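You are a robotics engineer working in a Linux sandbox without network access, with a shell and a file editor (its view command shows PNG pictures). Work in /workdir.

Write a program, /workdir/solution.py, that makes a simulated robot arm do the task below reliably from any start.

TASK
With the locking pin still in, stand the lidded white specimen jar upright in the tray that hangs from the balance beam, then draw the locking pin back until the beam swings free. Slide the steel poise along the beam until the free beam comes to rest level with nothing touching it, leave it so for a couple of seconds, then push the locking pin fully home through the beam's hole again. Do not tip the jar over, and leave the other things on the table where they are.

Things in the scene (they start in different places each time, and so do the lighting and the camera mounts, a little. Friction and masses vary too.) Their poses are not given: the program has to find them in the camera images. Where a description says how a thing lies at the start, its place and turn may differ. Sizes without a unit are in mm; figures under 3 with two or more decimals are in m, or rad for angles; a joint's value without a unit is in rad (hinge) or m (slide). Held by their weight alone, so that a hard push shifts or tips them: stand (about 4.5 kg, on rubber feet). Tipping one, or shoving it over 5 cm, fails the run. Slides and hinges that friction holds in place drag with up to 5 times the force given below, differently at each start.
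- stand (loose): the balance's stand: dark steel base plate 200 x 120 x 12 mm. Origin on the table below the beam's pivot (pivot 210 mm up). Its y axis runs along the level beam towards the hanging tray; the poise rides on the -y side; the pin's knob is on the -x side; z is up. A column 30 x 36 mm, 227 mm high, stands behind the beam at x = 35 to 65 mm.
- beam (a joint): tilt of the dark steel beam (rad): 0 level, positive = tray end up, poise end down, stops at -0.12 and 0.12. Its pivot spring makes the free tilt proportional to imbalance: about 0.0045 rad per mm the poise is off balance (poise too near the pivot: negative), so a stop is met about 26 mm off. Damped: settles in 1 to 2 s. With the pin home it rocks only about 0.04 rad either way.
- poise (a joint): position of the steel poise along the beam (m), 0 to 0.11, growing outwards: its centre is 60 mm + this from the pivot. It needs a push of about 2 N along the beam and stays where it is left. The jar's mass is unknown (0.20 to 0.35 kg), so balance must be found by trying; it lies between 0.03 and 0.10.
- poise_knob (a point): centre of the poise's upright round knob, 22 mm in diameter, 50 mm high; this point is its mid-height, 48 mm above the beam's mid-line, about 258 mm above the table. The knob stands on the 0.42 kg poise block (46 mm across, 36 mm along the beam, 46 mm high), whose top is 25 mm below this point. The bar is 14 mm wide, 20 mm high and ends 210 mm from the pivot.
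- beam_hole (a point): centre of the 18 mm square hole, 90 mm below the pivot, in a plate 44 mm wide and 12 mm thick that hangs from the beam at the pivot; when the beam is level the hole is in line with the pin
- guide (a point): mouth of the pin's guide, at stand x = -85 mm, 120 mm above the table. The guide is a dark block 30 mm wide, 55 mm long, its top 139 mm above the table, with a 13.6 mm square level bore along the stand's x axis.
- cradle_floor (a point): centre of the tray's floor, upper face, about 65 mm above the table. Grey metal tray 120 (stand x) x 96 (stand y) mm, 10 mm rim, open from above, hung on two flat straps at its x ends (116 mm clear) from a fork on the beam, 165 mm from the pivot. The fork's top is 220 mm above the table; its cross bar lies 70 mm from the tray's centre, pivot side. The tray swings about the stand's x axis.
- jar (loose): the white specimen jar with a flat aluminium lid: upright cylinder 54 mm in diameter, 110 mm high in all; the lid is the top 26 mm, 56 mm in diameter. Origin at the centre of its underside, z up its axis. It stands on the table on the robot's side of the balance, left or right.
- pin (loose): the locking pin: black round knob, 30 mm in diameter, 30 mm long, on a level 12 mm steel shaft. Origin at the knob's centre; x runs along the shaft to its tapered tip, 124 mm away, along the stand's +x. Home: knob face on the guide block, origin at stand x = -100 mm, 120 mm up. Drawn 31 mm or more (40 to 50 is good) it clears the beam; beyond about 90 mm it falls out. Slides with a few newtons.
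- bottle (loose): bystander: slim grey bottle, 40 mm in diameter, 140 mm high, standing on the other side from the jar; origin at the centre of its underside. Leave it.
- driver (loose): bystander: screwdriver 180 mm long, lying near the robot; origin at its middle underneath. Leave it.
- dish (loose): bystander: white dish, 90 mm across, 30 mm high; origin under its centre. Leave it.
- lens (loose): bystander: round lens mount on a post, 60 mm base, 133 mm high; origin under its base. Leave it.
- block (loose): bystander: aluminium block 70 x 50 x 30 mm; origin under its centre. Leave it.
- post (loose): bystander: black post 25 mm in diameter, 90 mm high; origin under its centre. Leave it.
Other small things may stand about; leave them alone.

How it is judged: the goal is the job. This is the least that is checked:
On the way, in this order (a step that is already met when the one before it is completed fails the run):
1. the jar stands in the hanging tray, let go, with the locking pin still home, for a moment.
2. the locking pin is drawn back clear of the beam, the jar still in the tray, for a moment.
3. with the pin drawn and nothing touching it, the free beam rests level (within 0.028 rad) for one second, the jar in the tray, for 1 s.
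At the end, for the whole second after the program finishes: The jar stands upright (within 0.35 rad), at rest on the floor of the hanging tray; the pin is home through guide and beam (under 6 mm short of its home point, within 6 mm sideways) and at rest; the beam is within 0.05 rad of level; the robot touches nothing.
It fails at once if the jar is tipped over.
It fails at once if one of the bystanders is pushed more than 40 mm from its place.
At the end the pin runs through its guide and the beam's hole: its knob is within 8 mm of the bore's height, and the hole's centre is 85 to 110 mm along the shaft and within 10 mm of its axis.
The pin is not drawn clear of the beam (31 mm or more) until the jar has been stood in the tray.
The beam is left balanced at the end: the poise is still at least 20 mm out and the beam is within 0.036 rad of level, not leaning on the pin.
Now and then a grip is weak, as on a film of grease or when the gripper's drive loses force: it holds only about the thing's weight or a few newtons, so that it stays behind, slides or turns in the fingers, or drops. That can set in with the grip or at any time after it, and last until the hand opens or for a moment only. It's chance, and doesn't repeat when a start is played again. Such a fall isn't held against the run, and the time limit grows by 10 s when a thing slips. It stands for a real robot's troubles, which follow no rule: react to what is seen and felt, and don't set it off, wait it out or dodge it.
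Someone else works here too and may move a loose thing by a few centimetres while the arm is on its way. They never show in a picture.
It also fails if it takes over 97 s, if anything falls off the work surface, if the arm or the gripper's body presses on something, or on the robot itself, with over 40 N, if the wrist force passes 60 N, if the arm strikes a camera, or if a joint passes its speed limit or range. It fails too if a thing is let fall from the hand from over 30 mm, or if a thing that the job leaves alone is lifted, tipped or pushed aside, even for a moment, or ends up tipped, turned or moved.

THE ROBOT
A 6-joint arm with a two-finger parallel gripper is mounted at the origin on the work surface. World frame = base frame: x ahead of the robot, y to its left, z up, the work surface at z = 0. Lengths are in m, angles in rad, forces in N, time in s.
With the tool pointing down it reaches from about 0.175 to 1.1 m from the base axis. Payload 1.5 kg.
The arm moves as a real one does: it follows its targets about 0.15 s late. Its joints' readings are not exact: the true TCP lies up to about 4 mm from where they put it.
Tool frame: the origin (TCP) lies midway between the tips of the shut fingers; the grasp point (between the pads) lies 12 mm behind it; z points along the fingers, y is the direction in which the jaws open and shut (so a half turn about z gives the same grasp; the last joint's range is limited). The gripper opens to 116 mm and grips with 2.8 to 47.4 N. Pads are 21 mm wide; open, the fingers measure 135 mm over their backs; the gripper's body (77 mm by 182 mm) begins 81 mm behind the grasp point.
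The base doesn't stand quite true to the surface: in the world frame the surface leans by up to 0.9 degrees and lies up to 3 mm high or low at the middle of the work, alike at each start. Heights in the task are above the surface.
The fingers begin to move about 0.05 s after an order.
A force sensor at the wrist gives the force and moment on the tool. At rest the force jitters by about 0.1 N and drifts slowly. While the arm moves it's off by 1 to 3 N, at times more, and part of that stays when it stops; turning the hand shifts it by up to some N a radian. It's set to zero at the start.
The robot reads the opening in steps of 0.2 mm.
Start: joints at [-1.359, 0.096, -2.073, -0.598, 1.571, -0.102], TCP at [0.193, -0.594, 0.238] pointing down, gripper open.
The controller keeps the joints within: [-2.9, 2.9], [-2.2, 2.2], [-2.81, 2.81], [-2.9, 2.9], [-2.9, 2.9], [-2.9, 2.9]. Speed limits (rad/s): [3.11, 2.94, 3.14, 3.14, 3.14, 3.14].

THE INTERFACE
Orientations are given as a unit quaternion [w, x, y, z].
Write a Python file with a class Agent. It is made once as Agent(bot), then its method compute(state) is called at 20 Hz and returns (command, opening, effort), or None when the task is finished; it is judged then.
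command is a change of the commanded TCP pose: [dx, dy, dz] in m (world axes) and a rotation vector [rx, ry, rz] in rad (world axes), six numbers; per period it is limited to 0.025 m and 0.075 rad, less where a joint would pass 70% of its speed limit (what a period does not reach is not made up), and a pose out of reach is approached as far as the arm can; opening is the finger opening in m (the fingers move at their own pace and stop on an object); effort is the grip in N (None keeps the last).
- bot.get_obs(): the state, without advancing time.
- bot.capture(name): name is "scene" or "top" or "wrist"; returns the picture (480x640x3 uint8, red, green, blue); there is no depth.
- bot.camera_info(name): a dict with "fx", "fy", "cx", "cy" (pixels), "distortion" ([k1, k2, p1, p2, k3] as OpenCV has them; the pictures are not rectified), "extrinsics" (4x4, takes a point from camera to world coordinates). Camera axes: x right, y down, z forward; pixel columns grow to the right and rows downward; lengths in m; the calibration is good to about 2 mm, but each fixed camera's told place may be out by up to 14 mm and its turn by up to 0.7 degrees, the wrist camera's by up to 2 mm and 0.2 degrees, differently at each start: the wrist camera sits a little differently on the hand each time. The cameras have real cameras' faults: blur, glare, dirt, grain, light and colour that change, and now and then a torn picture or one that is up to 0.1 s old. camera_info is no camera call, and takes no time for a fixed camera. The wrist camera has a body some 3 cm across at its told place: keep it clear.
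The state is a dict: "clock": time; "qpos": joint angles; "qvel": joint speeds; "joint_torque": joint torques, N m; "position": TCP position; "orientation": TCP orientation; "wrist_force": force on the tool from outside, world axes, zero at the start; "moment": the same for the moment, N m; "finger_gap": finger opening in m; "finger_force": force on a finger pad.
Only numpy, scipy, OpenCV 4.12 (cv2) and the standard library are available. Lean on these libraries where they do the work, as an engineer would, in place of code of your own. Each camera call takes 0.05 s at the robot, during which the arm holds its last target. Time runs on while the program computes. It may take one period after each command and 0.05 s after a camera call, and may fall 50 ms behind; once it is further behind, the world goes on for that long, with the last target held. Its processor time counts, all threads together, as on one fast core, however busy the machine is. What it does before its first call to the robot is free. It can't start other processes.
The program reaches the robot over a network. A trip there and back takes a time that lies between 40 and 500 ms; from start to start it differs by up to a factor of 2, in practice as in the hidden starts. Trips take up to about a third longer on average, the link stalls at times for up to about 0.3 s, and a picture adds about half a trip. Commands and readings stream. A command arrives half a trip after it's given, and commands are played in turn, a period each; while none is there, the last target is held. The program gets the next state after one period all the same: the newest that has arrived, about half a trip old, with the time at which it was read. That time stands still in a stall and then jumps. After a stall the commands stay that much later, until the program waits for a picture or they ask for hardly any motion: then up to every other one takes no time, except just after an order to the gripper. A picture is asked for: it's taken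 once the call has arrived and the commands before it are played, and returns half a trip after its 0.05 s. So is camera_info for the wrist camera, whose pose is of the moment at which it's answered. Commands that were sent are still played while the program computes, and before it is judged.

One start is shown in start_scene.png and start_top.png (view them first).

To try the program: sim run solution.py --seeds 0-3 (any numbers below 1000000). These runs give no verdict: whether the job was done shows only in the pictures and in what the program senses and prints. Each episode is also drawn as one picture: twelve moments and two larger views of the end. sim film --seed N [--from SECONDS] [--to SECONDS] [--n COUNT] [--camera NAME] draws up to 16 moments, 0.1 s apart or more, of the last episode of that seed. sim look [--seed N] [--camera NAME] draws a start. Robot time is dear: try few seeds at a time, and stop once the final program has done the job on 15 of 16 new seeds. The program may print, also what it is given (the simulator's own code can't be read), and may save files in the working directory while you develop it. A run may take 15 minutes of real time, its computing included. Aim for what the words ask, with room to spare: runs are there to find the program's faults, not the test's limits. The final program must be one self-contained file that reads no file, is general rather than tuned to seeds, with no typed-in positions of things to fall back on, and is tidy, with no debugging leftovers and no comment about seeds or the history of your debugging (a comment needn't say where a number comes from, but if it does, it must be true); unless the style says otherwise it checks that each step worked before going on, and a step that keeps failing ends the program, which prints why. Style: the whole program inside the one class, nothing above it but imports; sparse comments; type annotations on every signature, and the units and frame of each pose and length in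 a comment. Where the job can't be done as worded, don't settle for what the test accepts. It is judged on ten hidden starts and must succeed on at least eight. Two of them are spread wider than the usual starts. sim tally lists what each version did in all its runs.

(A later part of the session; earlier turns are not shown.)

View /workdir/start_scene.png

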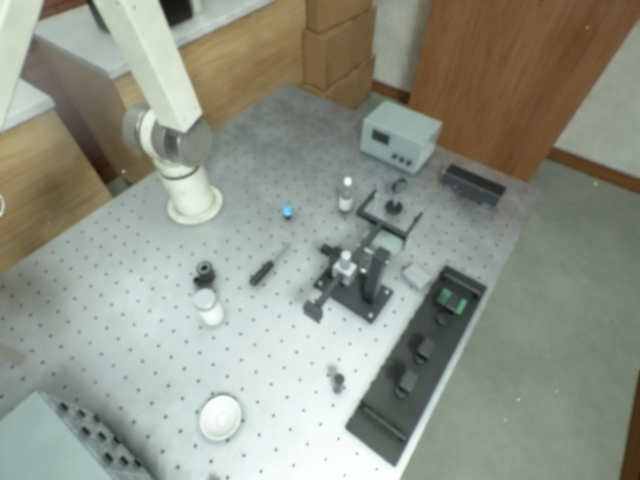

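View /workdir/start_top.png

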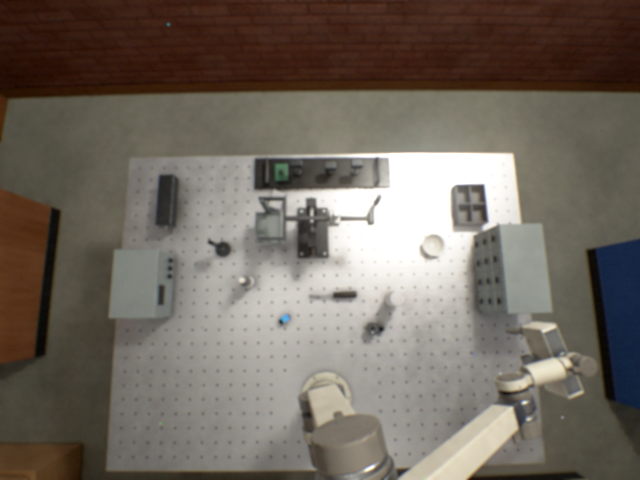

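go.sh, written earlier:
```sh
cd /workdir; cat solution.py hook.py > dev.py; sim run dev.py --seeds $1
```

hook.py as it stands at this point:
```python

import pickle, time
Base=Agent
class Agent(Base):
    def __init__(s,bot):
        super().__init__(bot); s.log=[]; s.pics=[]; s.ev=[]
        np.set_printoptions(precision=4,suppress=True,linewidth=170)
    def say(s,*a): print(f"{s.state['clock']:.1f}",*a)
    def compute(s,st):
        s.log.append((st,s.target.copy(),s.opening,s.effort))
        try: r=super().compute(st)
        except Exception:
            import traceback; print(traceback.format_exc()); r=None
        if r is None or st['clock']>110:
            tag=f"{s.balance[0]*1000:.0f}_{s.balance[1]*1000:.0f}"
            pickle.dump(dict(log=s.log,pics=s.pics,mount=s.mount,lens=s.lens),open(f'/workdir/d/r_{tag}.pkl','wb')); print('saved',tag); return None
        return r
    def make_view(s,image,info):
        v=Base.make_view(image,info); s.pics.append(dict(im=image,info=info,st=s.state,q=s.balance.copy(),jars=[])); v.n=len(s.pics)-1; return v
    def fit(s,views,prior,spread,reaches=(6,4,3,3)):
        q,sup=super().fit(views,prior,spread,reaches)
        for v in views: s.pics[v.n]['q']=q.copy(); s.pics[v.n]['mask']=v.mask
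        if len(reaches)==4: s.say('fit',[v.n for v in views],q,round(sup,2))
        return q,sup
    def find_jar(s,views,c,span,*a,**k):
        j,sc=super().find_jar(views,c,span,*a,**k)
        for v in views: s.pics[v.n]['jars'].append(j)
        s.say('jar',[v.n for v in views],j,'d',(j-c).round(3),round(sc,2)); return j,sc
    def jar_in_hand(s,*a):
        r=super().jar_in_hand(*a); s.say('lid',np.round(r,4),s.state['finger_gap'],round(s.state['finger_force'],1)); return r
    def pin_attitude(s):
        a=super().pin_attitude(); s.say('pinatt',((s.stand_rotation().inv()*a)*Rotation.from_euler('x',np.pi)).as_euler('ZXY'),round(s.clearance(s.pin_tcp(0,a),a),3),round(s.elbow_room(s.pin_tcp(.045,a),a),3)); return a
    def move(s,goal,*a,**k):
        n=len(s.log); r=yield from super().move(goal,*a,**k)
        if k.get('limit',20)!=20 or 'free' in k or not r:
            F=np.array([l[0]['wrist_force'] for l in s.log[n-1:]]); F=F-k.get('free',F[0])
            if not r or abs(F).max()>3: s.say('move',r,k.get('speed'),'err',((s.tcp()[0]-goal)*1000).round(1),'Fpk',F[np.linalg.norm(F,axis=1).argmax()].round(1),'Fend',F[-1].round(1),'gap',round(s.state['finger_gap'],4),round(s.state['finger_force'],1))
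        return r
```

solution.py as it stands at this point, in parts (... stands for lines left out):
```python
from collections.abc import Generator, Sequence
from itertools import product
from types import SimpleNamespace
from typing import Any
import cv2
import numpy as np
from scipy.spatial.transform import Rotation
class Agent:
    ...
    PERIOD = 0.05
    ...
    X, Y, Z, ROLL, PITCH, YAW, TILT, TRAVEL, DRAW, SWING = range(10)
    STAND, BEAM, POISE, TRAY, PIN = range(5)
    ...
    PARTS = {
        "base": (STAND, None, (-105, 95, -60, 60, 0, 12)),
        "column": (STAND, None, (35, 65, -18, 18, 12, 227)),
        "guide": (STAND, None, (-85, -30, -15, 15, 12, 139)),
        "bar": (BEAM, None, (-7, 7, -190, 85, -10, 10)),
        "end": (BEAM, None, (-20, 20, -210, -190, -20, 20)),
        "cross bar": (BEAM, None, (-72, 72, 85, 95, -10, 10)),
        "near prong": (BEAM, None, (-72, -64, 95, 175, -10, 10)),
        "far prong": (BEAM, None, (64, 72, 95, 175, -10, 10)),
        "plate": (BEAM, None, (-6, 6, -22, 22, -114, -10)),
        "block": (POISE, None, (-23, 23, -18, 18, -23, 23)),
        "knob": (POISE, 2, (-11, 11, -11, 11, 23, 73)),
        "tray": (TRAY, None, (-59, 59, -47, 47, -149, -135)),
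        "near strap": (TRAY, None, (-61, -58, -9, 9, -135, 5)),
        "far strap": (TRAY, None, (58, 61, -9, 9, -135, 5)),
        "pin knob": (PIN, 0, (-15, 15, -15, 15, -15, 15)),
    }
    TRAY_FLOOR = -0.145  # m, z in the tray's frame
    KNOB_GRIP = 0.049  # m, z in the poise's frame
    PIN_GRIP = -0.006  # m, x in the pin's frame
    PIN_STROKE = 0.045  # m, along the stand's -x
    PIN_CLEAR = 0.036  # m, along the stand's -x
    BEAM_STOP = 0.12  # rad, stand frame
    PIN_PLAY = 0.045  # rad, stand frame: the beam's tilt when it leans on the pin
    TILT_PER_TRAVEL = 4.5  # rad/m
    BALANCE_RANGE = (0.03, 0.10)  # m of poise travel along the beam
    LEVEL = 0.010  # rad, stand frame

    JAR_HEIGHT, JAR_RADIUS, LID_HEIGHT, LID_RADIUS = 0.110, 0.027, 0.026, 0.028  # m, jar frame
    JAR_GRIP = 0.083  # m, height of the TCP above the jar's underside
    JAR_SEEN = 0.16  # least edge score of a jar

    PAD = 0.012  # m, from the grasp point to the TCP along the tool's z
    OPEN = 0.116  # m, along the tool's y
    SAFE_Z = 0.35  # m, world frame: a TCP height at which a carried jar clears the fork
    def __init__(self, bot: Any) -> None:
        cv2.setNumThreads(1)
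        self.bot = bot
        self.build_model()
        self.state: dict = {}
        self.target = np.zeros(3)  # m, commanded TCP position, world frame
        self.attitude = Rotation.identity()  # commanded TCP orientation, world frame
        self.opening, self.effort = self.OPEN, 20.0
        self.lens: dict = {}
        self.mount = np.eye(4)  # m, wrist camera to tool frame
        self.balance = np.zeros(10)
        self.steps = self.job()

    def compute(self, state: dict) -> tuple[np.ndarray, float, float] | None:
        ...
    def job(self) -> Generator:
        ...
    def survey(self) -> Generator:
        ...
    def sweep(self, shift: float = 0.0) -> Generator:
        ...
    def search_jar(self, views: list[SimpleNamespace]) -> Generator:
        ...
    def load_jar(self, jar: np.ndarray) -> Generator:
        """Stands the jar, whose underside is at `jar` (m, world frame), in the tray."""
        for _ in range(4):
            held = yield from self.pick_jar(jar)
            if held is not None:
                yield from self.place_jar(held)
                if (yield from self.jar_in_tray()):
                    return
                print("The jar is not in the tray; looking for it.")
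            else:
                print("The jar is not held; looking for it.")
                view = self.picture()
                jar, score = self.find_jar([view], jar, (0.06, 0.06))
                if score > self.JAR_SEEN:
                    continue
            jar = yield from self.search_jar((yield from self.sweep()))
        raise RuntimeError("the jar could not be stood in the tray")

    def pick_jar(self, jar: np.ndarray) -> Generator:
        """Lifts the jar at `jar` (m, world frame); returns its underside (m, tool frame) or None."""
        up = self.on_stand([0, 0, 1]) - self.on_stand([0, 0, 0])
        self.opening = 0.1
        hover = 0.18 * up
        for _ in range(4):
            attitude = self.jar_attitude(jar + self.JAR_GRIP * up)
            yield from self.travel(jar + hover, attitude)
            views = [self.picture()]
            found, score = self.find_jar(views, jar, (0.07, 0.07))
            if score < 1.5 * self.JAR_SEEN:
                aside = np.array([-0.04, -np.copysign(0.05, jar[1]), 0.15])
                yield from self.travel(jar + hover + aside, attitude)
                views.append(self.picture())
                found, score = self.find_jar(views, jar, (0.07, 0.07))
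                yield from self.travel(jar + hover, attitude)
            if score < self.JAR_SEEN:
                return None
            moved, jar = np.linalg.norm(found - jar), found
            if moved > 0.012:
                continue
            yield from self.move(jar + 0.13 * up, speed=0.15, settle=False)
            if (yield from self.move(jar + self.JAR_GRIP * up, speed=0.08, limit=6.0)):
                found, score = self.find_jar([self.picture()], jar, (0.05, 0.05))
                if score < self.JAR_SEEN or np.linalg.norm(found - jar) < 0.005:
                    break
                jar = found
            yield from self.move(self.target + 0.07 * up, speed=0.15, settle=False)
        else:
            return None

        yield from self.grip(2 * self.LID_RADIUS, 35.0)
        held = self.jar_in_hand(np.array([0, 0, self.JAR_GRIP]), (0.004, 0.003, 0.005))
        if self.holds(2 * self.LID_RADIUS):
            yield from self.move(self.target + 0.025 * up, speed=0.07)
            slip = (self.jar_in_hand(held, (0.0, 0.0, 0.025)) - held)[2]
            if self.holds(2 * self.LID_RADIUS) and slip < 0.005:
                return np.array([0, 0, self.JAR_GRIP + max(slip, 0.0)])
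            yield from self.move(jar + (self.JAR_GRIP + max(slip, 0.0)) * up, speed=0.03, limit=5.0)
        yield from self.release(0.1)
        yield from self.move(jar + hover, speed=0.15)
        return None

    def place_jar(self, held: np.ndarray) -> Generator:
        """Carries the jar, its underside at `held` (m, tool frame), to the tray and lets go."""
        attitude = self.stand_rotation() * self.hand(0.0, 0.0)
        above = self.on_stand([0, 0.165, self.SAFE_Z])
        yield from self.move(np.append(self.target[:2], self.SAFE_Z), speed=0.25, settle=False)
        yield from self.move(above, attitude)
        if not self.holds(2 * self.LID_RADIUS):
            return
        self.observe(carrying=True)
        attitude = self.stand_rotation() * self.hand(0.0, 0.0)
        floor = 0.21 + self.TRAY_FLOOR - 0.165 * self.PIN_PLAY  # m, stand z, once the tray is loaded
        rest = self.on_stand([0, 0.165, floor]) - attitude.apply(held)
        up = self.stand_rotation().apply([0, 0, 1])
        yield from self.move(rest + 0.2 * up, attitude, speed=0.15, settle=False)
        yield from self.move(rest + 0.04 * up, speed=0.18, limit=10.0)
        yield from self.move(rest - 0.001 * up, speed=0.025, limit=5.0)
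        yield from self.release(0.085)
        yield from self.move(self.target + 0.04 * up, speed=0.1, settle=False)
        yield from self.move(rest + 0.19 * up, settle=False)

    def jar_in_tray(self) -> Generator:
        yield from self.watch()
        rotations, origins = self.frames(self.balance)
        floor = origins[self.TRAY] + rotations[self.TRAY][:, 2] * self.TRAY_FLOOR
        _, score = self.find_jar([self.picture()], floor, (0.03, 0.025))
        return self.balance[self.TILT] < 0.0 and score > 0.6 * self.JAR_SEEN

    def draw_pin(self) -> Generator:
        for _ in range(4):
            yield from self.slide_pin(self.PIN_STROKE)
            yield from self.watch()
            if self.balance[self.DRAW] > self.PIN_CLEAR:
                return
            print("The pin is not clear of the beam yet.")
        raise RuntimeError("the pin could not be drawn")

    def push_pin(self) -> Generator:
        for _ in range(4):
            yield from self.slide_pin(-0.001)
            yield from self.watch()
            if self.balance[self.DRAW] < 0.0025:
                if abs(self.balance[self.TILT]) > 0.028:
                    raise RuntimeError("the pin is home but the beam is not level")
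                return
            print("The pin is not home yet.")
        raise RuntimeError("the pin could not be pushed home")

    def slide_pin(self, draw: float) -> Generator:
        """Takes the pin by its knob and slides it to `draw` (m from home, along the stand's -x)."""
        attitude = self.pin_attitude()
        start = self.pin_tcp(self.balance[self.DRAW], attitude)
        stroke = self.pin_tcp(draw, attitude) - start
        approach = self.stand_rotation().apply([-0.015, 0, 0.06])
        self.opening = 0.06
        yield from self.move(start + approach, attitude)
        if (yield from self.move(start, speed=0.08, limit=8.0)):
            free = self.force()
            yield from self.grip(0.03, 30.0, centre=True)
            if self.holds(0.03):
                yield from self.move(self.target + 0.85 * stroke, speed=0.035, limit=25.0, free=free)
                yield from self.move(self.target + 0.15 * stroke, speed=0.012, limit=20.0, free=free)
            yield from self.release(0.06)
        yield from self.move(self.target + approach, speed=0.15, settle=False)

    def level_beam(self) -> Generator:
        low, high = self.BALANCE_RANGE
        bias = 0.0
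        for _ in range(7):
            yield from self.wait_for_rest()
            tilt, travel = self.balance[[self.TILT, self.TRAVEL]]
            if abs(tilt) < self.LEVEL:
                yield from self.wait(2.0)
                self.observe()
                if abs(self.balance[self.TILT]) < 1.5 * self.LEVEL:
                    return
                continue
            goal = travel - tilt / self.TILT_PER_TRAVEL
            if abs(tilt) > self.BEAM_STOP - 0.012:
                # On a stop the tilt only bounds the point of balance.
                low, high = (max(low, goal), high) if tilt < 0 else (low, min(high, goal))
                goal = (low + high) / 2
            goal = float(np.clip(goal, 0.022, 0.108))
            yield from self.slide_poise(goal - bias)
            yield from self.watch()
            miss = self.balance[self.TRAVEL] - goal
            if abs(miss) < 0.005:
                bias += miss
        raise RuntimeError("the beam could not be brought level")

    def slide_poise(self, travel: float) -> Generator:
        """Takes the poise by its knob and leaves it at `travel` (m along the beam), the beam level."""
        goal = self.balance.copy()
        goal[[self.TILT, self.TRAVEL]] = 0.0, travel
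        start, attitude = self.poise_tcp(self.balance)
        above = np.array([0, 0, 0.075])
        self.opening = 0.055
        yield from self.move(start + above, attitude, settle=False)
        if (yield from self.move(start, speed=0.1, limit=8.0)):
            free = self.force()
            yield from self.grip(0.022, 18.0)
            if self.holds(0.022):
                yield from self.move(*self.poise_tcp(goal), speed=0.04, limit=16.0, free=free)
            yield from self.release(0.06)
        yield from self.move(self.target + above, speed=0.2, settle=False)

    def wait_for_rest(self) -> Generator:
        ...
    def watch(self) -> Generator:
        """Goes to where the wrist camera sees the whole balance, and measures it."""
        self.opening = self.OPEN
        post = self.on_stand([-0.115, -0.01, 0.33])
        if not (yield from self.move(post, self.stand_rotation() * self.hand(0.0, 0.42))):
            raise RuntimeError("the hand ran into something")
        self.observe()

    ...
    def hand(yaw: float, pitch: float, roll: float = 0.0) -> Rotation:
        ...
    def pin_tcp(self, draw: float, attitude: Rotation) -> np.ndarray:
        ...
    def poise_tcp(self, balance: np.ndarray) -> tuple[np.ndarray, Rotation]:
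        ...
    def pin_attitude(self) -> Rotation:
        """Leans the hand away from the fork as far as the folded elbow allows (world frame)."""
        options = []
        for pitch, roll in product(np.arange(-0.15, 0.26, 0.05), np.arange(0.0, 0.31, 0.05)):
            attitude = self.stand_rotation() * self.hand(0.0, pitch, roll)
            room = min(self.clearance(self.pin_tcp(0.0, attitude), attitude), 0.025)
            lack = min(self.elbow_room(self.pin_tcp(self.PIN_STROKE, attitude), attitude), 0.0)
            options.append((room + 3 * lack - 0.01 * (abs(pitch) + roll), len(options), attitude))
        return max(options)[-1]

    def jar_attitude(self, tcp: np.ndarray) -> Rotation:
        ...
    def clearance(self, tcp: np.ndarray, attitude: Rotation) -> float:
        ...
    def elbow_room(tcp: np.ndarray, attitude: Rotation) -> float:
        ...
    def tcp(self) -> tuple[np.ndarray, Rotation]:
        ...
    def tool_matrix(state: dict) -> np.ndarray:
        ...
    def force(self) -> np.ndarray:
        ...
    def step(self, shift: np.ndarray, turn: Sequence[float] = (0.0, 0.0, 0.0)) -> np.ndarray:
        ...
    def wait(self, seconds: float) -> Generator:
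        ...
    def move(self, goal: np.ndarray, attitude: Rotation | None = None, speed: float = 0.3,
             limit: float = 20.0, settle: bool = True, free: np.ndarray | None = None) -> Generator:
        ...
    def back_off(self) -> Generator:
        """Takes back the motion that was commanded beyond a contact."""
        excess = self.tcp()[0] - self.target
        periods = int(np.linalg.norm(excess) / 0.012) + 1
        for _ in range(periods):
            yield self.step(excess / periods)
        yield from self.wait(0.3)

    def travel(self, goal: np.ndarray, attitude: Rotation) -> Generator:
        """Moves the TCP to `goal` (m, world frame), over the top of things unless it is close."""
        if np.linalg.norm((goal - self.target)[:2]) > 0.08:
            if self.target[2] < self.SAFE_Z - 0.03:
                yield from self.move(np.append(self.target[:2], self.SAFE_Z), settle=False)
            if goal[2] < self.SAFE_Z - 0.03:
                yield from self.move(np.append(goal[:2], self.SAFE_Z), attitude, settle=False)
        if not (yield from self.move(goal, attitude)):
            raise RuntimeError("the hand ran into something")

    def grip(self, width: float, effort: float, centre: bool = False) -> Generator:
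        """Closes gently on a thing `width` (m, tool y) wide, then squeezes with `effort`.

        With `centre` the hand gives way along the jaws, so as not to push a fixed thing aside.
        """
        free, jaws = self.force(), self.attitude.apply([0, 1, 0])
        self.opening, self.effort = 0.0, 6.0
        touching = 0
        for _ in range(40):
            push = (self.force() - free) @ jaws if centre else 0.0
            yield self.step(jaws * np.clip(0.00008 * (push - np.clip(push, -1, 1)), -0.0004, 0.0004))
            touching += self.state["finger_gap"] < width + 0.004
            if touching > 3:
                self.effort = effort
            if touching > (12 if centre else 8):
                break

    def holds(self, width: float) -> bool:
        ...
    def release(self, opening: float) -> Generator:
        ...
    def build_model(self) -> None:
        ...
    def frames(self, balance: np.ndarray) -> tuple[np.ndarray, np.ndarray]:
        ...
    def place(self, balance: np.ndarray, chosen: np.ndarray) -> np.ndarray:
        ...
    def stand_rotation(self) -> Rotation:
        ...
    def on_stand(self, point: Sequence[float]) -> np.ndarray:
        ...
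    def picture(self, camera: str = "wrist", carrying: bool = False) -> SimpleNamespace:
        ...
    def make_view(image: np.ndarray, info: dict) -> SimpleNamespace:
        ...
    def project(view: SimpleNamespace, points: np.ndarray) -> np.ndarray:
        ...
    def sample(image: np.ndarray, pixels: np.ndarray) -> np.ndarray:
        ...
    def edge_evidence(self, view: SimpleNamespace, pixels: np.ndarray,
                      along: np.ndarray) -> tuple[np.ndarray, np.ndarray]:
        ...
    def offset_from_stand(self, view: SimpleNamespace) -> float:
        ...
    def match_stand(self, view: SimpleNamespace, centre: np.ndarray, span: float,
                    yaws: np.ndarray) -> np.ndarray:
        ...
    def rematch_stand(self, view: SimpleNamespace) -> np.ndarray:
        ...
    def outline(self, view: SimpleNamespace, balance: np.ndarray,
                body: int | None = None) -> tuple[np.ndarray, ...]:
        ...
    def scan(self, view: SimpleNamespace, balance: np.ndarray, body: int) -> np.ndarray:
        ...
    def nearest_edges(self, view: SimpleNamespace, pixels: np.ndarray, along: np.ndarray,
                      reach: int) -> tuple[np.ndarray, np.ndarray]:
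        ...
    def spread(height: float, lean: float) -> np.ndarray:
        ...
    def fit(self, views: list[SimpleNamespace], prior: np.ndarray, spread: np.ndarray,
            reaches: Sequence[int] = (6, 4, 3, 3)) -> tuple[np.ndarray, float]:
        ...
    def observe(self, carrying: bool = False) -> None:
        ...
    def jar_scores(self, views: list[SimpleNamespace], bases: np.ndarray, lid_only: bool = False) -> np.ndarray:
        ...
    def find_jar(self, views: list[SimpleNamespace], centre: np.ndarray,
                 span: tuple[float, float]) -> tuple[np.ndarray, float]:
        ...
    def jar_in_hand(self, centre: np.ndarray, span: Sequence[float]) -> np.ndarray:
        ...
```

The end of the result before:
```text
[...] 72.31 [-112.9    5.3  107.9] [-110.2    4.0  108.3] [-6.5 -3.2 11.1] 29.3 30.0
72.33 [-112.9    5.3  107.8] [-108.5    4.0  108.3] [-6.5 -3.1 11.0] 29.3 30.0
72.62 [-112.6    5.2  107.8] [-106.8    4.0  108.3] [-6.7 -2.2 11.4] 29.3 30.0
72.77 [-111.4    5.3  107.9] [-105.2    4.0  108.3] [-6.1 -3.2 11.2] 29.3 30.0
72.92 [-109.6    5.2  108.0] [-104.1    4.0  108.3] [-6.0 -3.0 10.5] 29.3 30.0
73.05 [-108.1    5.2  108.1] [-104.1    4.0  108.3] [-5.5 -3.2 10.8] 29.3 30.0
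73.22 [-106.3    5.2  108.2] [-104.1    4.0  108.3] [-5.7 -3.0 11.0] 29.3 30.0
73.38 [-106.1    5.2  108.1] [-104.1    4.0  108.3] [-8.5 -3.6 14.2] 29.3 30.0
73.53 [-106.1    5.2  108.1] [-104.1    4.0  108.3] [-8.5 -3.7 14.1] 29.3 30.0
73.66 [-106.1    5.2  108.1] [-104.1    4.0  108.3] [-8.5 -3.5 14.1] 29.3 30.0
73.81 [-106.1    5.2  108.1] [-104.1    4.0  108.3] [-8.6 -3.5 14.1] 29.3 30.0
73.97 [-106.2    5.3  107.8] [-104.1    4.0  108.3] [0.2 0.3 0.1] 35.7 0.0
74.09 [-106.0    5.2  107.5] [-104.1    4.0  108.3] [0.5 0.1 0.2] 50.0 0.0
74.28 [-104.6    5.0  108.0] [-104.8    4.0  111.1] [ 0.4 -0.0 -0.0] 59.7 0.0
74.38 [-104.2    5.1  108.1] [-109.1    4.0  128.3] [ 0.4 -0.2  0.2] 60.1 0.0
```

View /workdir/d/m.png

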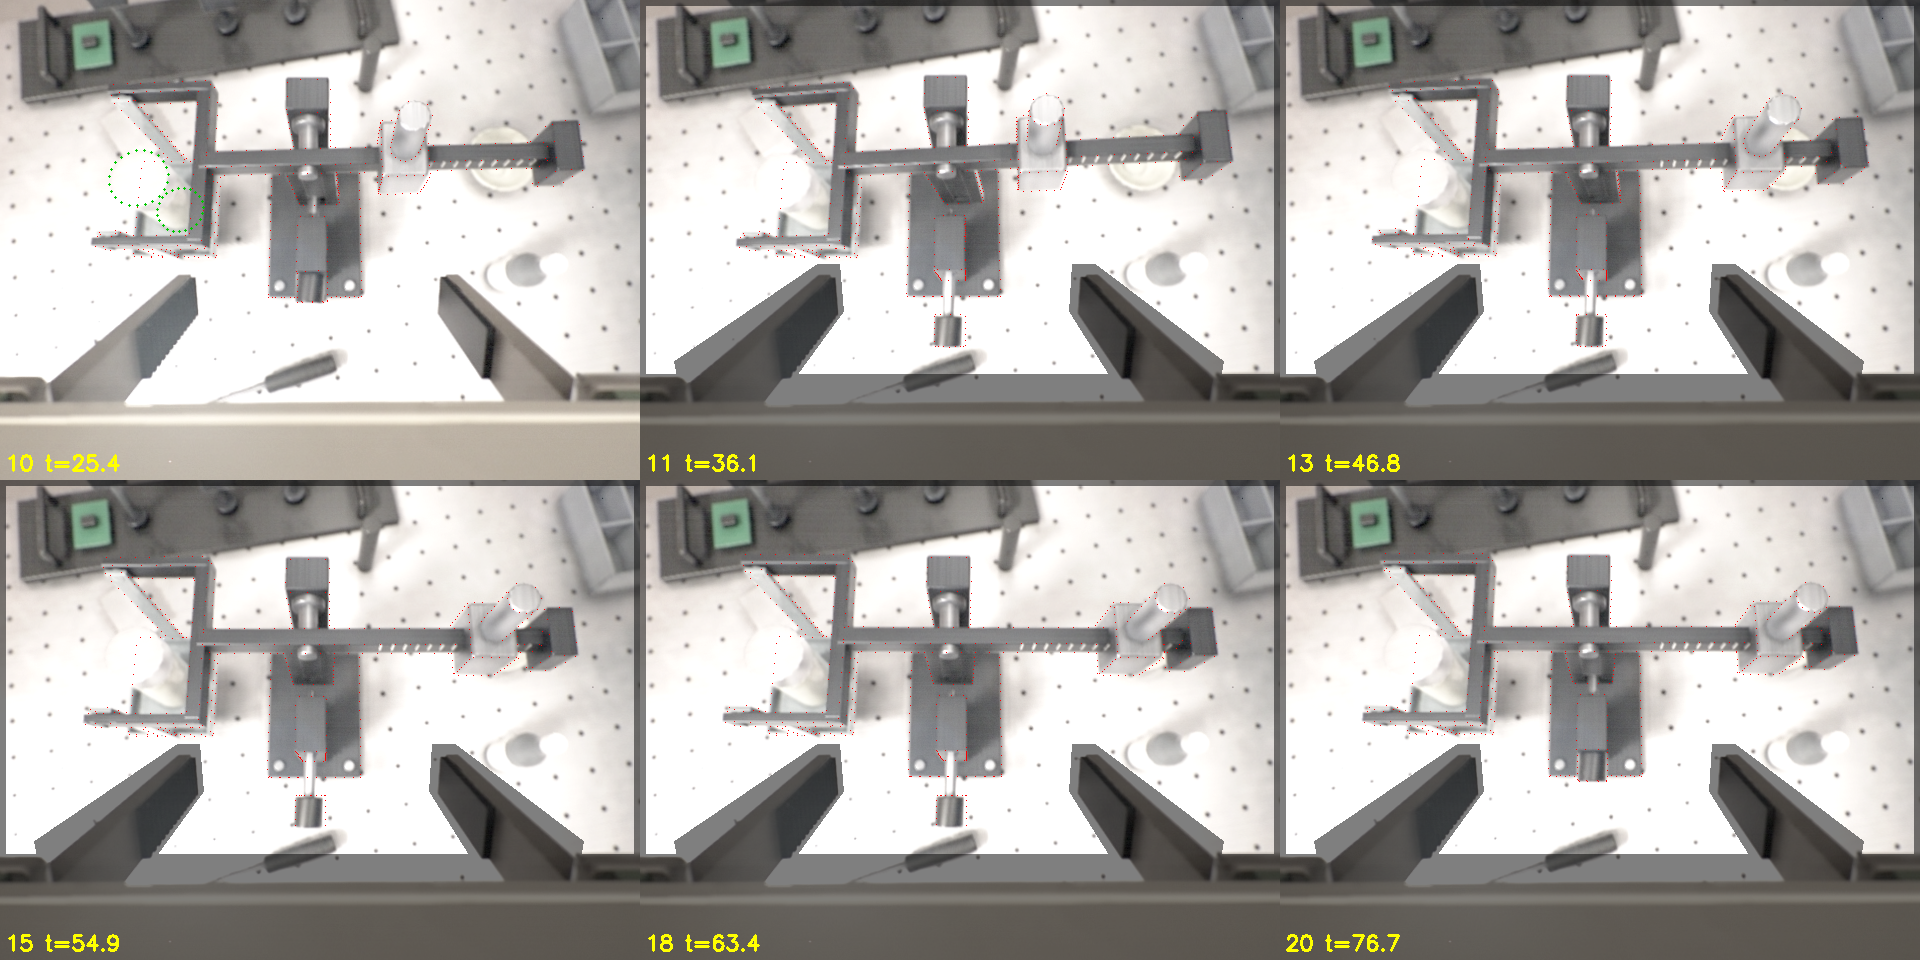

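```bash
cd /workdir; cat > ed.py <<'E'
class Ed:
    def __init__(s,f='solution.py'): s.f=f; s.t=open(f).read()
    def rep(s,a,b):
        assert s.t.count(a)==1,(s.t.count(a),a)
        s.t=s.t.replace(a,b)
    def fn(s,name,new):
        import re
        m=re.search(r'(    @staticmethod\n)?    def '+name+r'\(.*?\n(?=\n    (def|@|# --)|\Z)',s.t,re.S); assert m,name
        s.t=s.t[:m.start()]+new.lstrip('\n')+s.t[m.end():]
    def save(s): open(s.f,'w').write(s.t)
E
python3 - <<'E'
from ed import Ed
e=Ed()
e.fn('move','''
    def move(self, goal: np.ndarray, attitude: Rotation | None = None, speed: float = 0.38,
             limit: float = 20.0, settle: bool = True, free: np.ndarray | None = None) -> Generator:
        """Moves the TCP straight to `goal` (m, world frame) at `speed` (m/s).

        Stops and returns False if the force against the motion passes `limit`, counted from the
        reading `free` (by default, the present one).
        """
        attitude = self.attitude if attitude is None else attitude
        free = self.force() if free is None else free
        shift, turn = goal - self.target, (attitude * self.attitude.inv()).as_rotvec()
        length = np.linalg.norm(shift)
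        periods = int(max(length / speed, np.linalg.norm(turn) / 1.0) / self.PERIOD) + 1
        shares = np.convolve(np.ones(periods), np.hanning(5 + int(min(speed, 3 * length) * 13))[1:-1])
        for count in range(len(shares) + 20 * settle):
            if (free - self.force()) @ shift > limit * length:
                yield from self.back_off()
                return False
            share = shares[count] / shares.sum() if count < len(shares) else 0.0
            yield self.step(share * shift, share * turn)
            arrived = np.linalg.norm(self.tcp()[0] - self.target) < 0.003
            if count > len(shares) + 3 and arrived and np.abs(self.state["qvel"]).max() < 0.02:
                break
        return True

    def slide(self, goal: np.ndarray, attitude: Rotation, free: np.ndarray, limit: float) -> Generator:
        """Drags a guided thing until the measured TCP is abreast of `goal` (m, world frame).

        The arm yields under load, so the target runs ahead as far as needed, and gives way to side
        forces. Stops early if the drag, counted from the reading `free`, passes `limit`.
        """
        length = np.linalg.norm(goal - self.tcp()[0])
        direction = (goal - self.tcp()[0]) / length
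        turn = (attitude * self.attitude.inv()).as_rotvec()
        sent, clock = 0.0, None
        while sent < length + 0.015:
            force = self.force() - free
            left = (goal - self.tcp()[0]) @ direction
            if left < 0.001:
                break
            if -force @ direction > limit:
                yield from self.back_off()
                return
            if self.state["clock"] == clock:  # the link has stalled
                yield np.zeros(6)
                continue
            clock = self.state["clock"]
            advance = self.PERIOD * np.clip(min(1.6 * left, 0.015 + 10 * sent), 0.005, 0.045)
            side = force - (force @ direction) * direction
            give = 0.00003 * (side - np.clip(side, -1.5, 1.5))
            share = np.clip(length - sent, 0.0, advance) / length
            sent += advance
            yield self.step(advance * direction + give, share * turn)
        yield from self.wait(0.2)
''')
e.fn('travel','''
    def travel(self, goal: np.ndarray, attitude: Rotation) -> Generator:
        """Moves the TCP to `goal` (m, world frame), over the top of things unless it is close."""
        if np.linalg.norm((goal - self.target)[:2]) > 0.08:
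            if self.target[2] < self.SAFE_Z - 0.03:
                yield from self.reach(np.append(self.target[:2], self.SAFE_Z), settle=False)
            if goal[2] < self.SAFE_Z - 0.03:
                yield from self.reach(np.append(goal[:2], self.SAFE_Z), attitude, settle=False)
        yield from self.reach(goal, attitude)

    def reach(self, goal: np.ndarray, attitude: Rotation | None = None, settle: bool = True) -> Generator:
        """Moves the TCP through free space to `goal` (m, world frame)."""
        attitude = self.attitude if attitude is None else attitude
        for _ in range(3):
            if not (yield from self.move(goal, attitude, settle=settle)):
                raise RuntimeError("the hand ran into something")
            if not settle or np.linalg.norm(self.tcp()[0] - goal) < 0.006:
                return
            # The controller drops what the joints could not do in time.
            self.target, self.attitude = self.tcp()
        raise RuntimeError("a pose is out of the arm's reach")
''')
e.fn('grip','''
    def grip(self, width: float, effort: float) -> Generator:
        """Closes gently on a thing `width` (m, tool y) wide, then squeezes with `effort`."""
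        self.opening, self.effort = 0.0, 6.0
        for _ in range(30):
            yield np.zeros(6)
            if self.state["finger_gap"] < width + 0.004:
                break
        self.effort = effort
        yield from self.wait(0.3)
''')
e.fn('slide_pin','''
    def slide_pin(self, draw: float) -> Generator:
        """Takes the pin by its knob and slides it to `draw` (m from home, along the stand's -x)."""
        attitude = self.pin_attitude()
        start = self.pin_tcp(self.balance[self.DRAW], attitude)
        stroke = self.pin_tcp(draw, attitude) - start
        approach = self.stand_rotation().apply([0, 0, 0.05])
        self.opening = 0.06
        yield from self.reach(start + approach, attitude, settle=False)
        if (yield from self.move(start, speed=0.08, limit=8.0)):
            free = self.force()
            yield from self.grip(0.03, 30.0)
            if self.holds(0.03):
                yield from self.slide(self.tcp()[0] + stroke, attitude, free, 22.0)
            yield from self.release(0.06)
        yield from self.move(self.target + approach, speed=0.15, settle=False)
''')
e.rep("self.slide_pin(-0.001)","self.slide_pin(-0.0012)")
e.rep("yield from self.move(start + above, attitude, settle=False)","yield from self.reach(start + above, attitude, settle=False)")
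e.rep("yield from self.move(*self.poise_tcp(goal), speed=0.04, limit=16.0, free=free)","yield from self.slide(*self.poise_tcp(goal), free, 15.0)")
e.rep('''        post = self.on_stand([-0.115, -0.01, 0.33])
        if not (yield from self.move(post, self.stand_rotation() * self.hand(0.0, 0.42))):
            raise RuntimeError("the hand ran into something")
''','''        yield from self.reach(self.on_stand([-0.115, -0.01, 0.33]), self.stand_rotation() * self.hand(0.0, 0.42))
''')
e.rep("goal = (low + high) / 2\n","goal = np.clip(expected, low + 0.005, max(high - 0.005, low + 0.005))\n")
e.rep('''        bias = 0.0
''','''        expected = self.MID_BALANCE + (self.jar_weight - self.MID_WEIGHT) * self.TRAVEL_PER_WEIGHT
        bias = 0.0
''')
e.rep('''    LEVEL = 0.010''','''    MID_BALANCE, MID_WEIGHT = 0.065, 2.7  # m along the beam, N: the middles of the two ranges
    TRAVEL_PER_WEIGHT = 0.165 / (0.42 * 9.81)  # m/N along the beam: tray arm over poise weight
    LEVEL = 0.011''')
e.rep("PIN_PLAY = 0.045","PIN_PLAY = 0.05")
e.rep("        self.steps = self.job()","        self.jar_weight = self.MID_WEIGHT\n        self.steps = self.job()")
e.rep("        yield from self.grip(2 * self.LID_RADIUS, 35.0)\n","        empty = self.force()\n        yield from self.grip(2 * self.LID_RADIUS, 35.0)\n")
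e.rep("                return np.array([0, 0, self.JAR_GRIP + max(slip, 0.0)])\n","                self.jar_weight = (empty - self.force())[2]\n                return held\n")
e.rep("hover = 0.18 * up","hover = 0.15 * up")
e.rep("        self.opening = 0.1\n","        self.opening = 0.106\n")
e.rep('''            yield from self.move(jar + 0.13 * up, speed=0.15, settle=False)
''','''            yield from self.move(jar + 0.13 * up, speed=0.1, settle=False)
''')
e.rep("self.release(0.1)","self.release(0.106)")
e.fn('place_jar','''
    def place_jar(self, held: np.ndarray) -> Generator:
        """Carries the jar, its underside seen at `held` (m, tool frame), to the tray and lets go."""
        attitude = self.stand_rotation() * self.hand(0.0, 0.0)
        yield from self.travel(self.on_stand([0, 0.165, self.SAFE_Z]), attitude)
        if not self.holds(2 * self.LID_RADIUS):
            return
        self.observe(carrying=True)
        slip = max((self.jar_in_hand(held, (0.0, 0.0, 0.025)) - held)[2], 0.0)
        hanging = self.force()
        attitude = self.stand_rotation() * self.hand(0.0, 0.0)
        floor = 0.21 + self.TRAY_FLOOR - 0.165 * self.PIN_PLAY  # m, stand z, once the tray is loaded
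        rest = self.on_stand([0, 0.165, floor + self.JAR_GRIP])
        up = self.stand_rotation().apply([0, 0, 1])
        yield from self.move(rest + 0.19 * up, attitude, speed=0.15, settle=False)
        for height, speed, limit in ((slip + 0.03, 0.2, 8.0), (slip + 0.004, 0.04, 5.0), (0.0, 0.015, 4.5)):
            if not (yield from self.move(rest + height * up, speed=speed, limit=limit,
                                         settle=height == 0.0, free=hanging)):
                break
        yield from self.release(0.085)
        yield from self.move(self.target + 0.04 * up, speed=0.1, settle=False)
        yield from self.reach(rest + 0.19 * up, settle=False)
''')
e.fn('jar_in_tray','''
    def jar_in_tray(self) -> Generator:
        yield from self.watch()
        if self.balance[self.TILT] > 0.5 * self.PIN_PLAY:
            return False
        rotations, origins = self.frames(self.balance)
        floor = origins[self.TRAY] + rotations[self.TRAY][:, 2] * self.TRAY_FLOOR
        for other_side in ([-0.03, 0.26, 0.33], [0.02, 0.12, 0.33], None):  # m, stand frame
            if self.find_jar([self.picture()], floor, (0.034, 0.024))[1] > self.JAR_SEEN:
                return True
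            if other_side is not None:
                yield from self.reach(self.on_stand(other_side))
        raise RuntimeError("the tray is loaded but the jar is not seen upright in it")
''')
e.rep("product(np.arange(-0.15, 0.26, 0.05), np.arange(0.0, 0.31, 0.05))","product(np.arange(-0.15, 0.36, 0.05), np.arange(0.0, 0.31, 0.06))")
e.rep("0.01 * (abs(pitch) + roll)","0.01 * (abs(pitch) + 2 * roll)")
e.rep('''        attitude = self.pin_attitude()
''','''        attitude = self.pin_attitude()
''')
e.save()
h=Ed('hook.py'); h.t+='''    def slide(s,goal,att,free,limit):
        n=len(s.log); yield from super().slide(goal,att,free,limit)
        S=s.stand_rotation().inv(); F=S.apply(np.array([l[0]['wrist_force'] for l in s.log[n-1:]])-free)
        s.say('slide',round((len(s.log)-n)*.05,1),'s err',(S.apply(s.tcp()[0]-goal)*1000).round(1),'Fmax',abs(F).max(0).round(1),'Fend',F[-1].round(1),'gap',round(s.state['finger_gap'],4),round(s.state['finger_force'],1),'W',round(s.jar_weight,2))
'''
h.rep("if not r or abs(F).max()>3","if not r or abs(F).max()>4"); h.save()
E
bash go.sh 0-3
```

```text
seed 0: ran (58.61 s, 2.39 s of it while the program computed)
  peaks (forces smoothed over 0.04 s; joint_speed as a share of its limit): {'wrist_N': 41.98, 'joint_speed': 0.43}
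  printed:
    6.2 fit [1, 2, 3] [ 0.5584 -0.1081  0.004   0.0015 -0.0181 -0.1775  0.0555  0.0176 -0.0001 -0.0059] 0.73
    6.2 jar [1, 2, 3] [0.4346 0.1975 0.0012] d [0.044 0.276 0.   ] 0.46
    9.2 jar [4] [0.4312 0.1987 0.0012] d [-0.003  0.001 -0.   ] 0.53
    10.9 jar [5] [0.4331 0.1979 0.0012] d [ 0.002 -0.001  0.   ] 0.56
    12.0 lid [0.    0.001 0.087] 0.055555 35.0
    13.1 lid [0.    0.001 0.091] 0.055555 35.0
    15.5 fit [8] [ 0.5587 -0.1077  0.0045  0.0019 -0.0185 -0.1787  0.0555  0.0177 -0.0001 -0.0054] 0.59
    15.7 lid [0.    0.001 0.088] 0.055555 35.0
    21.7 fit [10] [ 0.5584 -0.1078  0.0041  0.0018 -0.0186 -0.1744 -0.0607  0.0164 -0.0004  0.0099] 0.67
    21.9 jar [11] [0.5822 0.0449 0.0593] d [-0.004 -0.011 -0.   ] 0.36
    21.9 pinatt [-0.   -0.   -0.35] 0.025 0.001
    26.9 slide 2.0 s err [-0.6  0.   0.3] Fmax [2.3 3.4 1.3] Fend [ 0.2  0.2 -0.8] gap 0.0293 30.0 W 3.49
    29.6 fit [12] [ 0.5592 -0.1082  0.0059  0.0016 -0.0187 -0.1745 -0.1224  0.0162  0.0477  0.0072] 0.68
    30.4 fit [13] [ 0.5588 -0.1076  0.0052  0.0014 -0.0188 -0.1768 -0.1263  0.0167  0.0477  0.0068] 0.69
    36.2 slide 2.8 s err [ 0.2 -1.6 -3.3] Fmax [10.7  9.3  5.1] Fend [ 0.9  8.5 -0.3] gap 0.0215 18.1 W 3.49
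    39.0 fit [14] [ 0.5586 -0.1069  0.0047  0.0013 -0.0189 -0.1742  0.0447  0.0969  0.0477  0.0042] 0.68
    39.5 fit [15] [ 0.5588 -0.1078  0.0052  0.0011 -0.019  -0.1757  0.0446  0.0969  0.0479  0.005 ] 0.66
    43.9 slide 1.5 s err [ 0.3 -2.4  3.8] Fmax [3.8 8.8 3.2] Fend [-2.  -8.6 -1.1] gap 0.0217 18.2 W 3.49
    46.7 fit [16] [ 0.5586 -0.1078  0.0049  0.0009 -0.0191 -0.176   0.0104  0.0895  0.0477  0.0065] 0.65
    47.3 fit [17] [ 0.5588 -0.1079  0.0051  0.0006 -0.0191 -0.1755  0.0108  0.0896  0.0478  0.0071] 0.65
    49.7 fit [18] [ 0.5587 -0.1079  0.0052  0.0004 -0.0192 -0.175   0.0112  0.0895  0.0477  0.0072] 0.66
    49.7 pinatt [-0.   -0.   -0.35] 0.025 0.002
    54.8 slide 2.1 s err [-2.2  0.   0.8] Fmax [29.9  3.2 31.6] Fend [-28.8   1.6  30.1] gap 0.0293 30.0 W 3.49
    57.1 fit [19] [ 0.5588 -0.1085  0.0056  0.0004 -0.0193 -0.173   0.0186  0.0891 -0.0005  0.0057] 0.66
    Done at 57.1 s: the jar balances with the poise 89 mm out, and the pin is home.
    saved 559_-108
seed 1: ran (67.22 s, 2.54 s of it while the program computed)
  peaks (forces smoothed over 0.04 s; joint_speed as a share of its limit): {'wrist_N': 43.98, 'joint_speed': 0.4}
  printed:
    6.4 fit [1, 2, 3] [ 0.5947  0.0484  0.0035 -0.0051 -0.0166  0.1571  0.0482  0.0008  0.0001 -0.0052] 0.68
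    6.4 jar [1, 2, 3] [ 0.434  -0.3163  0.0017] d [ 0.007 -0.338  0.001] 0.61
    11.0 jar [4] [ 0.4333 -0.3193  0.0017] d [-0.001 -0.003  0.   ] 0.57
    12.8 jar [5] [ 0.4333 -0.3188  0.0017] d [0.    0.001 0.   ] 0.64
    13.9 lid [ 0.    -0.003  0.085] 0.055349999999999996 35.0
    15.0 lid [ 0.    -0.003  0.103] 0.054735 23.2
    15.6 move True 0.03 err [ 1.  -0.9  1.9] Fpk [-0.3  0.9  5. ] Fend [-0.5  0.9  4.5] gap 0.0553 23.2
    The jar is not held; looking for it.
    17.4 jar [8] [ 0.4313 -0.3194  0.0016] d [-0.003 -0.003 -0.   ] 0.64
    18.0 jar [9] [ 0.4313 -0.3189  0.0016] d [0.    0.001 0.   ] 0.61
    19.7 jar [10] [ 0.4313 -0.3184  0.0016] d [0.    0.001 0.   ] 0.68
    20.8 lid [ 0.    -0.003  0.084] 0.055349999999999996 35.0
    22.0 lid [ 0.    -0.003  0.084] 0.055349999999999996 35.0
    25.3 fit [13] [ 0.5943  0.0489  0.0041 -0.0051 -0.0172  0.1577  0.0484  0.0007  0.0001 -0.0046] 0.62
    25.5 lid [ 0.    -0.003  0.085] 0.055349999999999996 35.0
    31.7 fit [15] [ 0.5942  0.0482  0.004  -0.0051 -0.0171  0.1594 -0.0613 -0.     -0.0001 -0.0114] 0.68
    32.0 jar [16] [0.5685 0.2111 0.0581] d [0.001 0.002 0.   ] 0.54
    32.0 pinatt [-0.   -0.   -0.35] 0.025 0.03
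    36.6 slide 1.8 s err [-0.7 -0.3 -0. ] Fmax [1.5 2.3 1.5] Fend [ 0.2  0.3 -0.7] gap 0.0293 30.0 W 2.87
    38.9 fit [17] [ 0.5947  0.0482  0.0054 -0.0052 -0.017   0.1594 -0.1236  0.0001  0.046  -0.0148] 0.71
    39.6 fit [18] [ 0.5945  0.0483  0.0049 -0.0053 -0.0169  0.159  -0.1238  0.0001  0.0458 -0.0149] 0.71
    45.0 slide 2.6 s err [ 0.1 -0.8 -1.4] Fmax [9.4 6.6 5.7] Fend [ 0.7  4.9 -0.1] gap 0.0215 18.1 W 2.87
    47.8 fit [19] [ 0.594   0.0488  0.0047 -0.0055 -0.0167  0.1596  0.0225  0.0726  0.0457 -0.0148] 0.69
    48.4 fit [20] [ 0.5944  0.0483  0.0049 -0.0056 -0.0167  0.1589  0.0229  0.0728  0.0456 -0.0142] 0.69
    52.6 slide 1.3 s err [ 0.1 -1.4  1.7] Fmax [2.1 5.7 2.5] Fend [-1.5 -5.3  0.6] gap 0.0215 18.0 W 2.87
    55.3 fit [21] [ 0.5939  0.0481  0.0043 -0.0057 -0.0165  0.1586  0.0061  0.0688  0.0455 -0.014 ] 0.67
    56.0 fit [22] [ 0.5943  0.0483  0.0049 -0.0059 -0.0166  0.1583  0.0055  0.0689  0.0456 -0.0149] 0.68
    58.3 fit [23] [ 0.5943  0.0482  0.0049 -0.006  -0.0166  0.1582  0.0056  0.0689  0.0456 -0.0144] 0.68
    58.3 pinatt [-0.   -0.   -0.35] 0.025 0.03
    63.3 slide 2.0 s err [-0.1 -0.   1. ] Fmax [32.8  2.2 29.9] Fend [-24.3   0.4  23.5] gap 0.0293 30.0 W 2.87
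    65.7 fit [24] [ 0.5963  0.0482  0.0055 -0.0061 -0.0166  0.1596  0.0065  0.0689 -0.0002 -0.0136] 0.66
    Done at 65.7 s: the jar balances with the poise 69 mm out, and the pin is home.
    saved 596_48
seed 2: ran (76.35 s, 3.01 s of it while the program computed)
  peaks (forces smoothed over 0.04 s; joint_speed as a share of its limit): {'wrist_N': 51.15, 'joint_speed': 0.43}; upsets: ['jar was moved 19 mm at 8.6 s']
  printed:
    6.3 fit [1, 2, 3] [ 0.5103 -0.1197  0.0024 -0.004  -0.0182 -0.1505  0.0641  0.0108  0.0003  0.0015] 0.68
    6.3 jar [1, 2, 3] [ 0.4442  0.2384 -0.0011] d [ 0.102  0.333 -0.   ] 0.54
    9.2 jar [4] [ 0.4582  0.2301 -0.0008] d [ 0.014 -0.008  0.   ] 0.63
    10.0 jar [5] [ 0.4572  0.2301 -0.0008] d [-0.001  0.     0.   ] 0.65
    11.7 jar [6] [ 0.457   0.231  -0.0008] d [-0.     0.001 -0.   ] 0.67
    12.7 lid [-0.003 -0.001  0.088] 0.055349999999999996 35.0
    13.8 lid [-0.003 -0.001  0.088] 0.055349999999999996 35.0
    16.1 fit [9] [ 0.5102 -0.1184  0.0036 -0.004  -0.0187 -0.1535  0.0639  0.0109  0.0003  0.0017] 0.62
    16.3 lid [-0.003 -0.001  0.088] 0.055349999999999996 35.0
    22.4 fit [11] [ 0.5107 -0.1185  0.003  -0.0041 -0.0185 -0.1524 -0.059   0.0116  0.0004  0.0256] 0.7
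    22.6 jar [12] [0.5352 0.0439 0.0576] d [-0.    -0.004  0.   ] 0.46
    22.6 pinatt [-0.   0.3 -0.1] 0.025 0.025
    27.2 slide 1.9 s err [-0.8  0.6  0.4] Fmax [3.1 5.5 5.3] Fend [ 0.1 -0.  -1.2] gap 0.0293 30.0 W 2.99
    29.5 fit [13] [ 0.5113 -0.1189  0.0045 -0.0043 -0.0185 -0.1507 -0.119   0.011   0.0468  0.0192] 0.73
    30.1 fit [14] [ 0.5108 -0.1188  0.0038 -0.0044 -0.0184 -0.1515 -0.1195  0.0111  0.0466  0.0218] 0.73
    35.6 slide 2.6 s err [ 0.4 -0.2 -0.1] Fmax [10.   5.1  4.4] Fend [-2.1  4.2 -2.4] gap 0.0215 18.0 W 2.99
    38.2 fit [15] [ 0.5104 -0.1186  0.0035 -0.0044 -0.0181 -0.1504  0.0412  0.0778  0.0464  0.0216] 0.67
    38.7 fit [16] [ 0.5106 -0.1189  0.0037 -0.0044 -0.0181 -0.1509  0.0411  0.0779  0.0465  0.021 ] 0.68
    42.9 slide 1.2 s err [0.1 0.7 1.3] Fmax [2.3 5.3 1.8] Fend [-0.2 -4.7  0.3] gap 0.0215 18.0 W 2.99
    45.6 fit [17] [ 0.5103 -0.1189  0.0036 -0.0044 -0.0178 -0.1507 -0.0003  0.0684  0.0464  0.0208] 0.66
    46.2 fit [18] [ 0.5105 -0.119   0.0038 -0.0045 -0.0177 -0.1508 -0.0003  0.0686  0.0465  0.0215] 0.66
    48.5 fit [19] [ 0.5106 -0.119   0.0037 -0.0045 -0.0176 -0.1511 -0.0011  0.0686  0.0464  0.0212] 0.67
    48.5 pinatt [-0.   0.3 -0.1] 0.025 0.026
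    52.3 slide 0.9 s err [-43.4   0.   -2.6] Fmax [37.6  4.8 35.3] Fend [3.2 2.3 1.5] gap 0.0295 30.0 W 2.99
    54.6 fit [20] [ 0.5112 -0.1189  0.0045 -0.0045 -0.0177 -0.1506 -0.0012  0.0688  0.0468  0.0205] 0.67
    The pin is not home yet.
    54.6 pinatt [-0.   0.3 -0.1] 0.025 0.026
    58.5 slide 1.0 s err [-42.6   0.9  -3.5] Fmax [39.1  4.6 36.6] Fend [3.7 1.9 2.9] gap 0.0295 30.0 W 2.99
    60.8 fit [21] [ 0.5109 -0.119   0.0046 -0.0044 -0.0177 -0.15    0.0004  0.0684  0.0465  0.0183] 0.64
    The pin is not home yet.
    60.8 pinatt [-0.   0.3 -0.1] 0.025 0.026
    65.5 slide 1.9 s err [ 0.2 -0.   0.5] Fmax [2.4 0.8 3.4] Fend [-1.6  0.4  2.2] gap 0.0293 30.0 W 2.99
    67.8 fit [22] [ 0.5104 -0.1188  0.0037 -0.0045 -0.0175 -0.1527 -0.0034  0.0688  0.0184  0.0213] 0.66
    The pin is not home yet.
    67.8 pinatt [-0.   0.3 -0.1] 0.025 0.025
    72.5 slide 1.9 s err [-1.5  1.3 -0.5] Fmax [29.   3.8 21. ] Fend [-22.4  -3.8  14.5] gap 0.0293 30.0 W 2.99
    74.8 fit [23] [ 0.5109 -0.1189  0.0039 -0.0045 -0.0175 -0.1495  0.0004  0.0684  0.0001  0.0218] 0.65
    Done at 74.8 s: the jar balances with the poise 68 mm out, and the pin is home.
    saved 511_-119
seed 3: ran (66.4 s, 2.81 s of it while the program computed)
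  peaks (forces smoothed over 0.04 s; joint_speed as a share of its limit): {'wrist_N': 42.52, 'joint_speed': 0.31}; upsets: ['jar was moved 25 mm at 9.4 s']
  printed:
    5.8 fit [1, 2, 3] [ 0.6615 -0.1231  0.0061 -0.0028 -0.012   0.0273  0.0496  0.0017  0.0011 -0.0038] 0.65
    5.8 jar [1, 2, 3] [ 0.4687 -0.2794  0.0041] d [-0.023 -0.152  0.   ] 0.65
    10.5 jar [4] [ 0.4587 -0.2602  0.004 ] d [-0.01   0.019 -0.   ] 0.63
    11.3 jar [5] [ 0.4587 -0.2602  0.004 ] d [0. 0. 0.] 0.68
    12.8 jar [6] [ 0.4587 -0.2597  0.004 ] d [0.    0.001 0.   ] 0.66
    13.8 lid [-0.002  0.     0.088] 0.055555 35.0
    14.8 lid [-0.002  0.     0.088] 0.055555 35.0
    17.6 fit [9] [ 0.6614 -0.1224  0.0064 -0.0029 -0.0122  0.0259  0.0496  0.0017  0.0011 -0.0037] 0.61
    17.8 lid [-0.002  0.     0.087] 0.055555 35.0
    23.7 fit [11] [ 0.6613 -0.1228  0.0063 -0.003  -0.0124  0.0283 -0.0562  0.0013 -0.0001  0.0061] 0.7
    23.9 jar [12] [0.657  0.0414 0.0615] d [ 0.001 -0.001  0.   ] 0.44
    23.9 pinatt [-0.   -0.   -0.35] 0.025 0.114
    28.5 slide 2.0 s err [-0.3 -0.5  0.3] Fmax [1.8 3.9 1.4] Fend [ 0.5  2.9 -1.3] gap 0.0293 30.0 W 3.24
    30.7 fit [13] [ 0.6622 -0.1231  0.0079 -0.0032 -0.0125  0.027  -0.1193  0.0011  0.0461  0.0054] 0.72
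    31.3 fit [14] [ 0.6617 -0.123   0.0076 -0.0033 -0.0126  0.0271 -0.1189  0.0009  0.0463  0.0043] 0.72
    37.0 slide 3.0 s err [ 0.3  0.3 -2.3] Fmax [3.5 9.9 4.7] Fend [ 1.   8.5 -1. ] gap 0.0215 18.1 W 3.24
    39.6 fit [15] [ 0.6615 -0.1225  0.0064 -0.0035 -0.0129  0.0286  0.0404  0.0876  0.0461  0.0093] 0.68
    40.2 fit [16] [ 0.6617 -0.1229  0.0067 -0.0035 -0.0131  0.0277  0.039   0.0875  0.0463  0.0086] 0.7
    44.7 slide 1.6 s err [ 0.  -2.1  4.1] Fmax [6.4 8.5 3.7] Fend [ 0.1 -8.4 -1.1] gap 0.0217 18.2 W 3.24
    47.1 fit [17] [ 0.6614 -0.1227  0.0063 -0.0036 -0.0133  0.0275  0.0201  0.0825  0.0462  0.0088] 0.72
    47.7 fit [18] [ 0.6618 -0.1229  0.0067 -0.0037 -0.0134  0.0276  0.02    0.0825  0.0463  0.0089] 0.69
    52.2 slide 1.7 s err [-0.  -0.6  2.7] Fmax [5.3 8.5 2.6] Fend [ 0.8 -8.  -0.2] gap 0.0215 18.1 W 3.24
    54.6 fit [19] [ 0.6613 -0.1227  0.0065 -0.0038 -0.0134  0.0271 -0.0092  0.0759  0.0462  0.0069] 0.7
    55.1 fit [20] [ 0.6617 -0.123   0.007  -0.0039 -0.0135  0.0271 -0.0097  0.076   0.0461  0.0067] 0.7
    57.4 fit [21] [ 0.6617 -0.1229  0.007  -0.004  -0.0136  0.0271 -0.0096  0.076   0.0461  0.0068] 0.71
    57.4 pinatt [-0.   -0.   -0.35] 0.025 0.114
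    62.9 slide 2.7 s err [-1.8  0.1  0.9] Fmax [31.1  3.5 29. ] Fend [-31.    3.5  29. ] gap 0.0295 30.0 W 3.24
    65.0 fit [22] [ 0.6616 -0.1231  0.007  -0.0041 -0.0137  0.0288 -0.0059  0.0757 -0.0002  0.0064] 0.71
    Done at 65.0 s: the jar balances with the poise 76 mm out, and the pin is home.
    saved 662_-123
seed 0 drawn, picture: /workdir/pics/film_10_0.png
seed 1 drawn, picture: /workdir/pics/film_10_1.png
seed 2 drawn, picture: /workdir/pics/film_10_2.png
seed 3 drawn, picture: /workdir/pics/film_10_3.png
4 run
```

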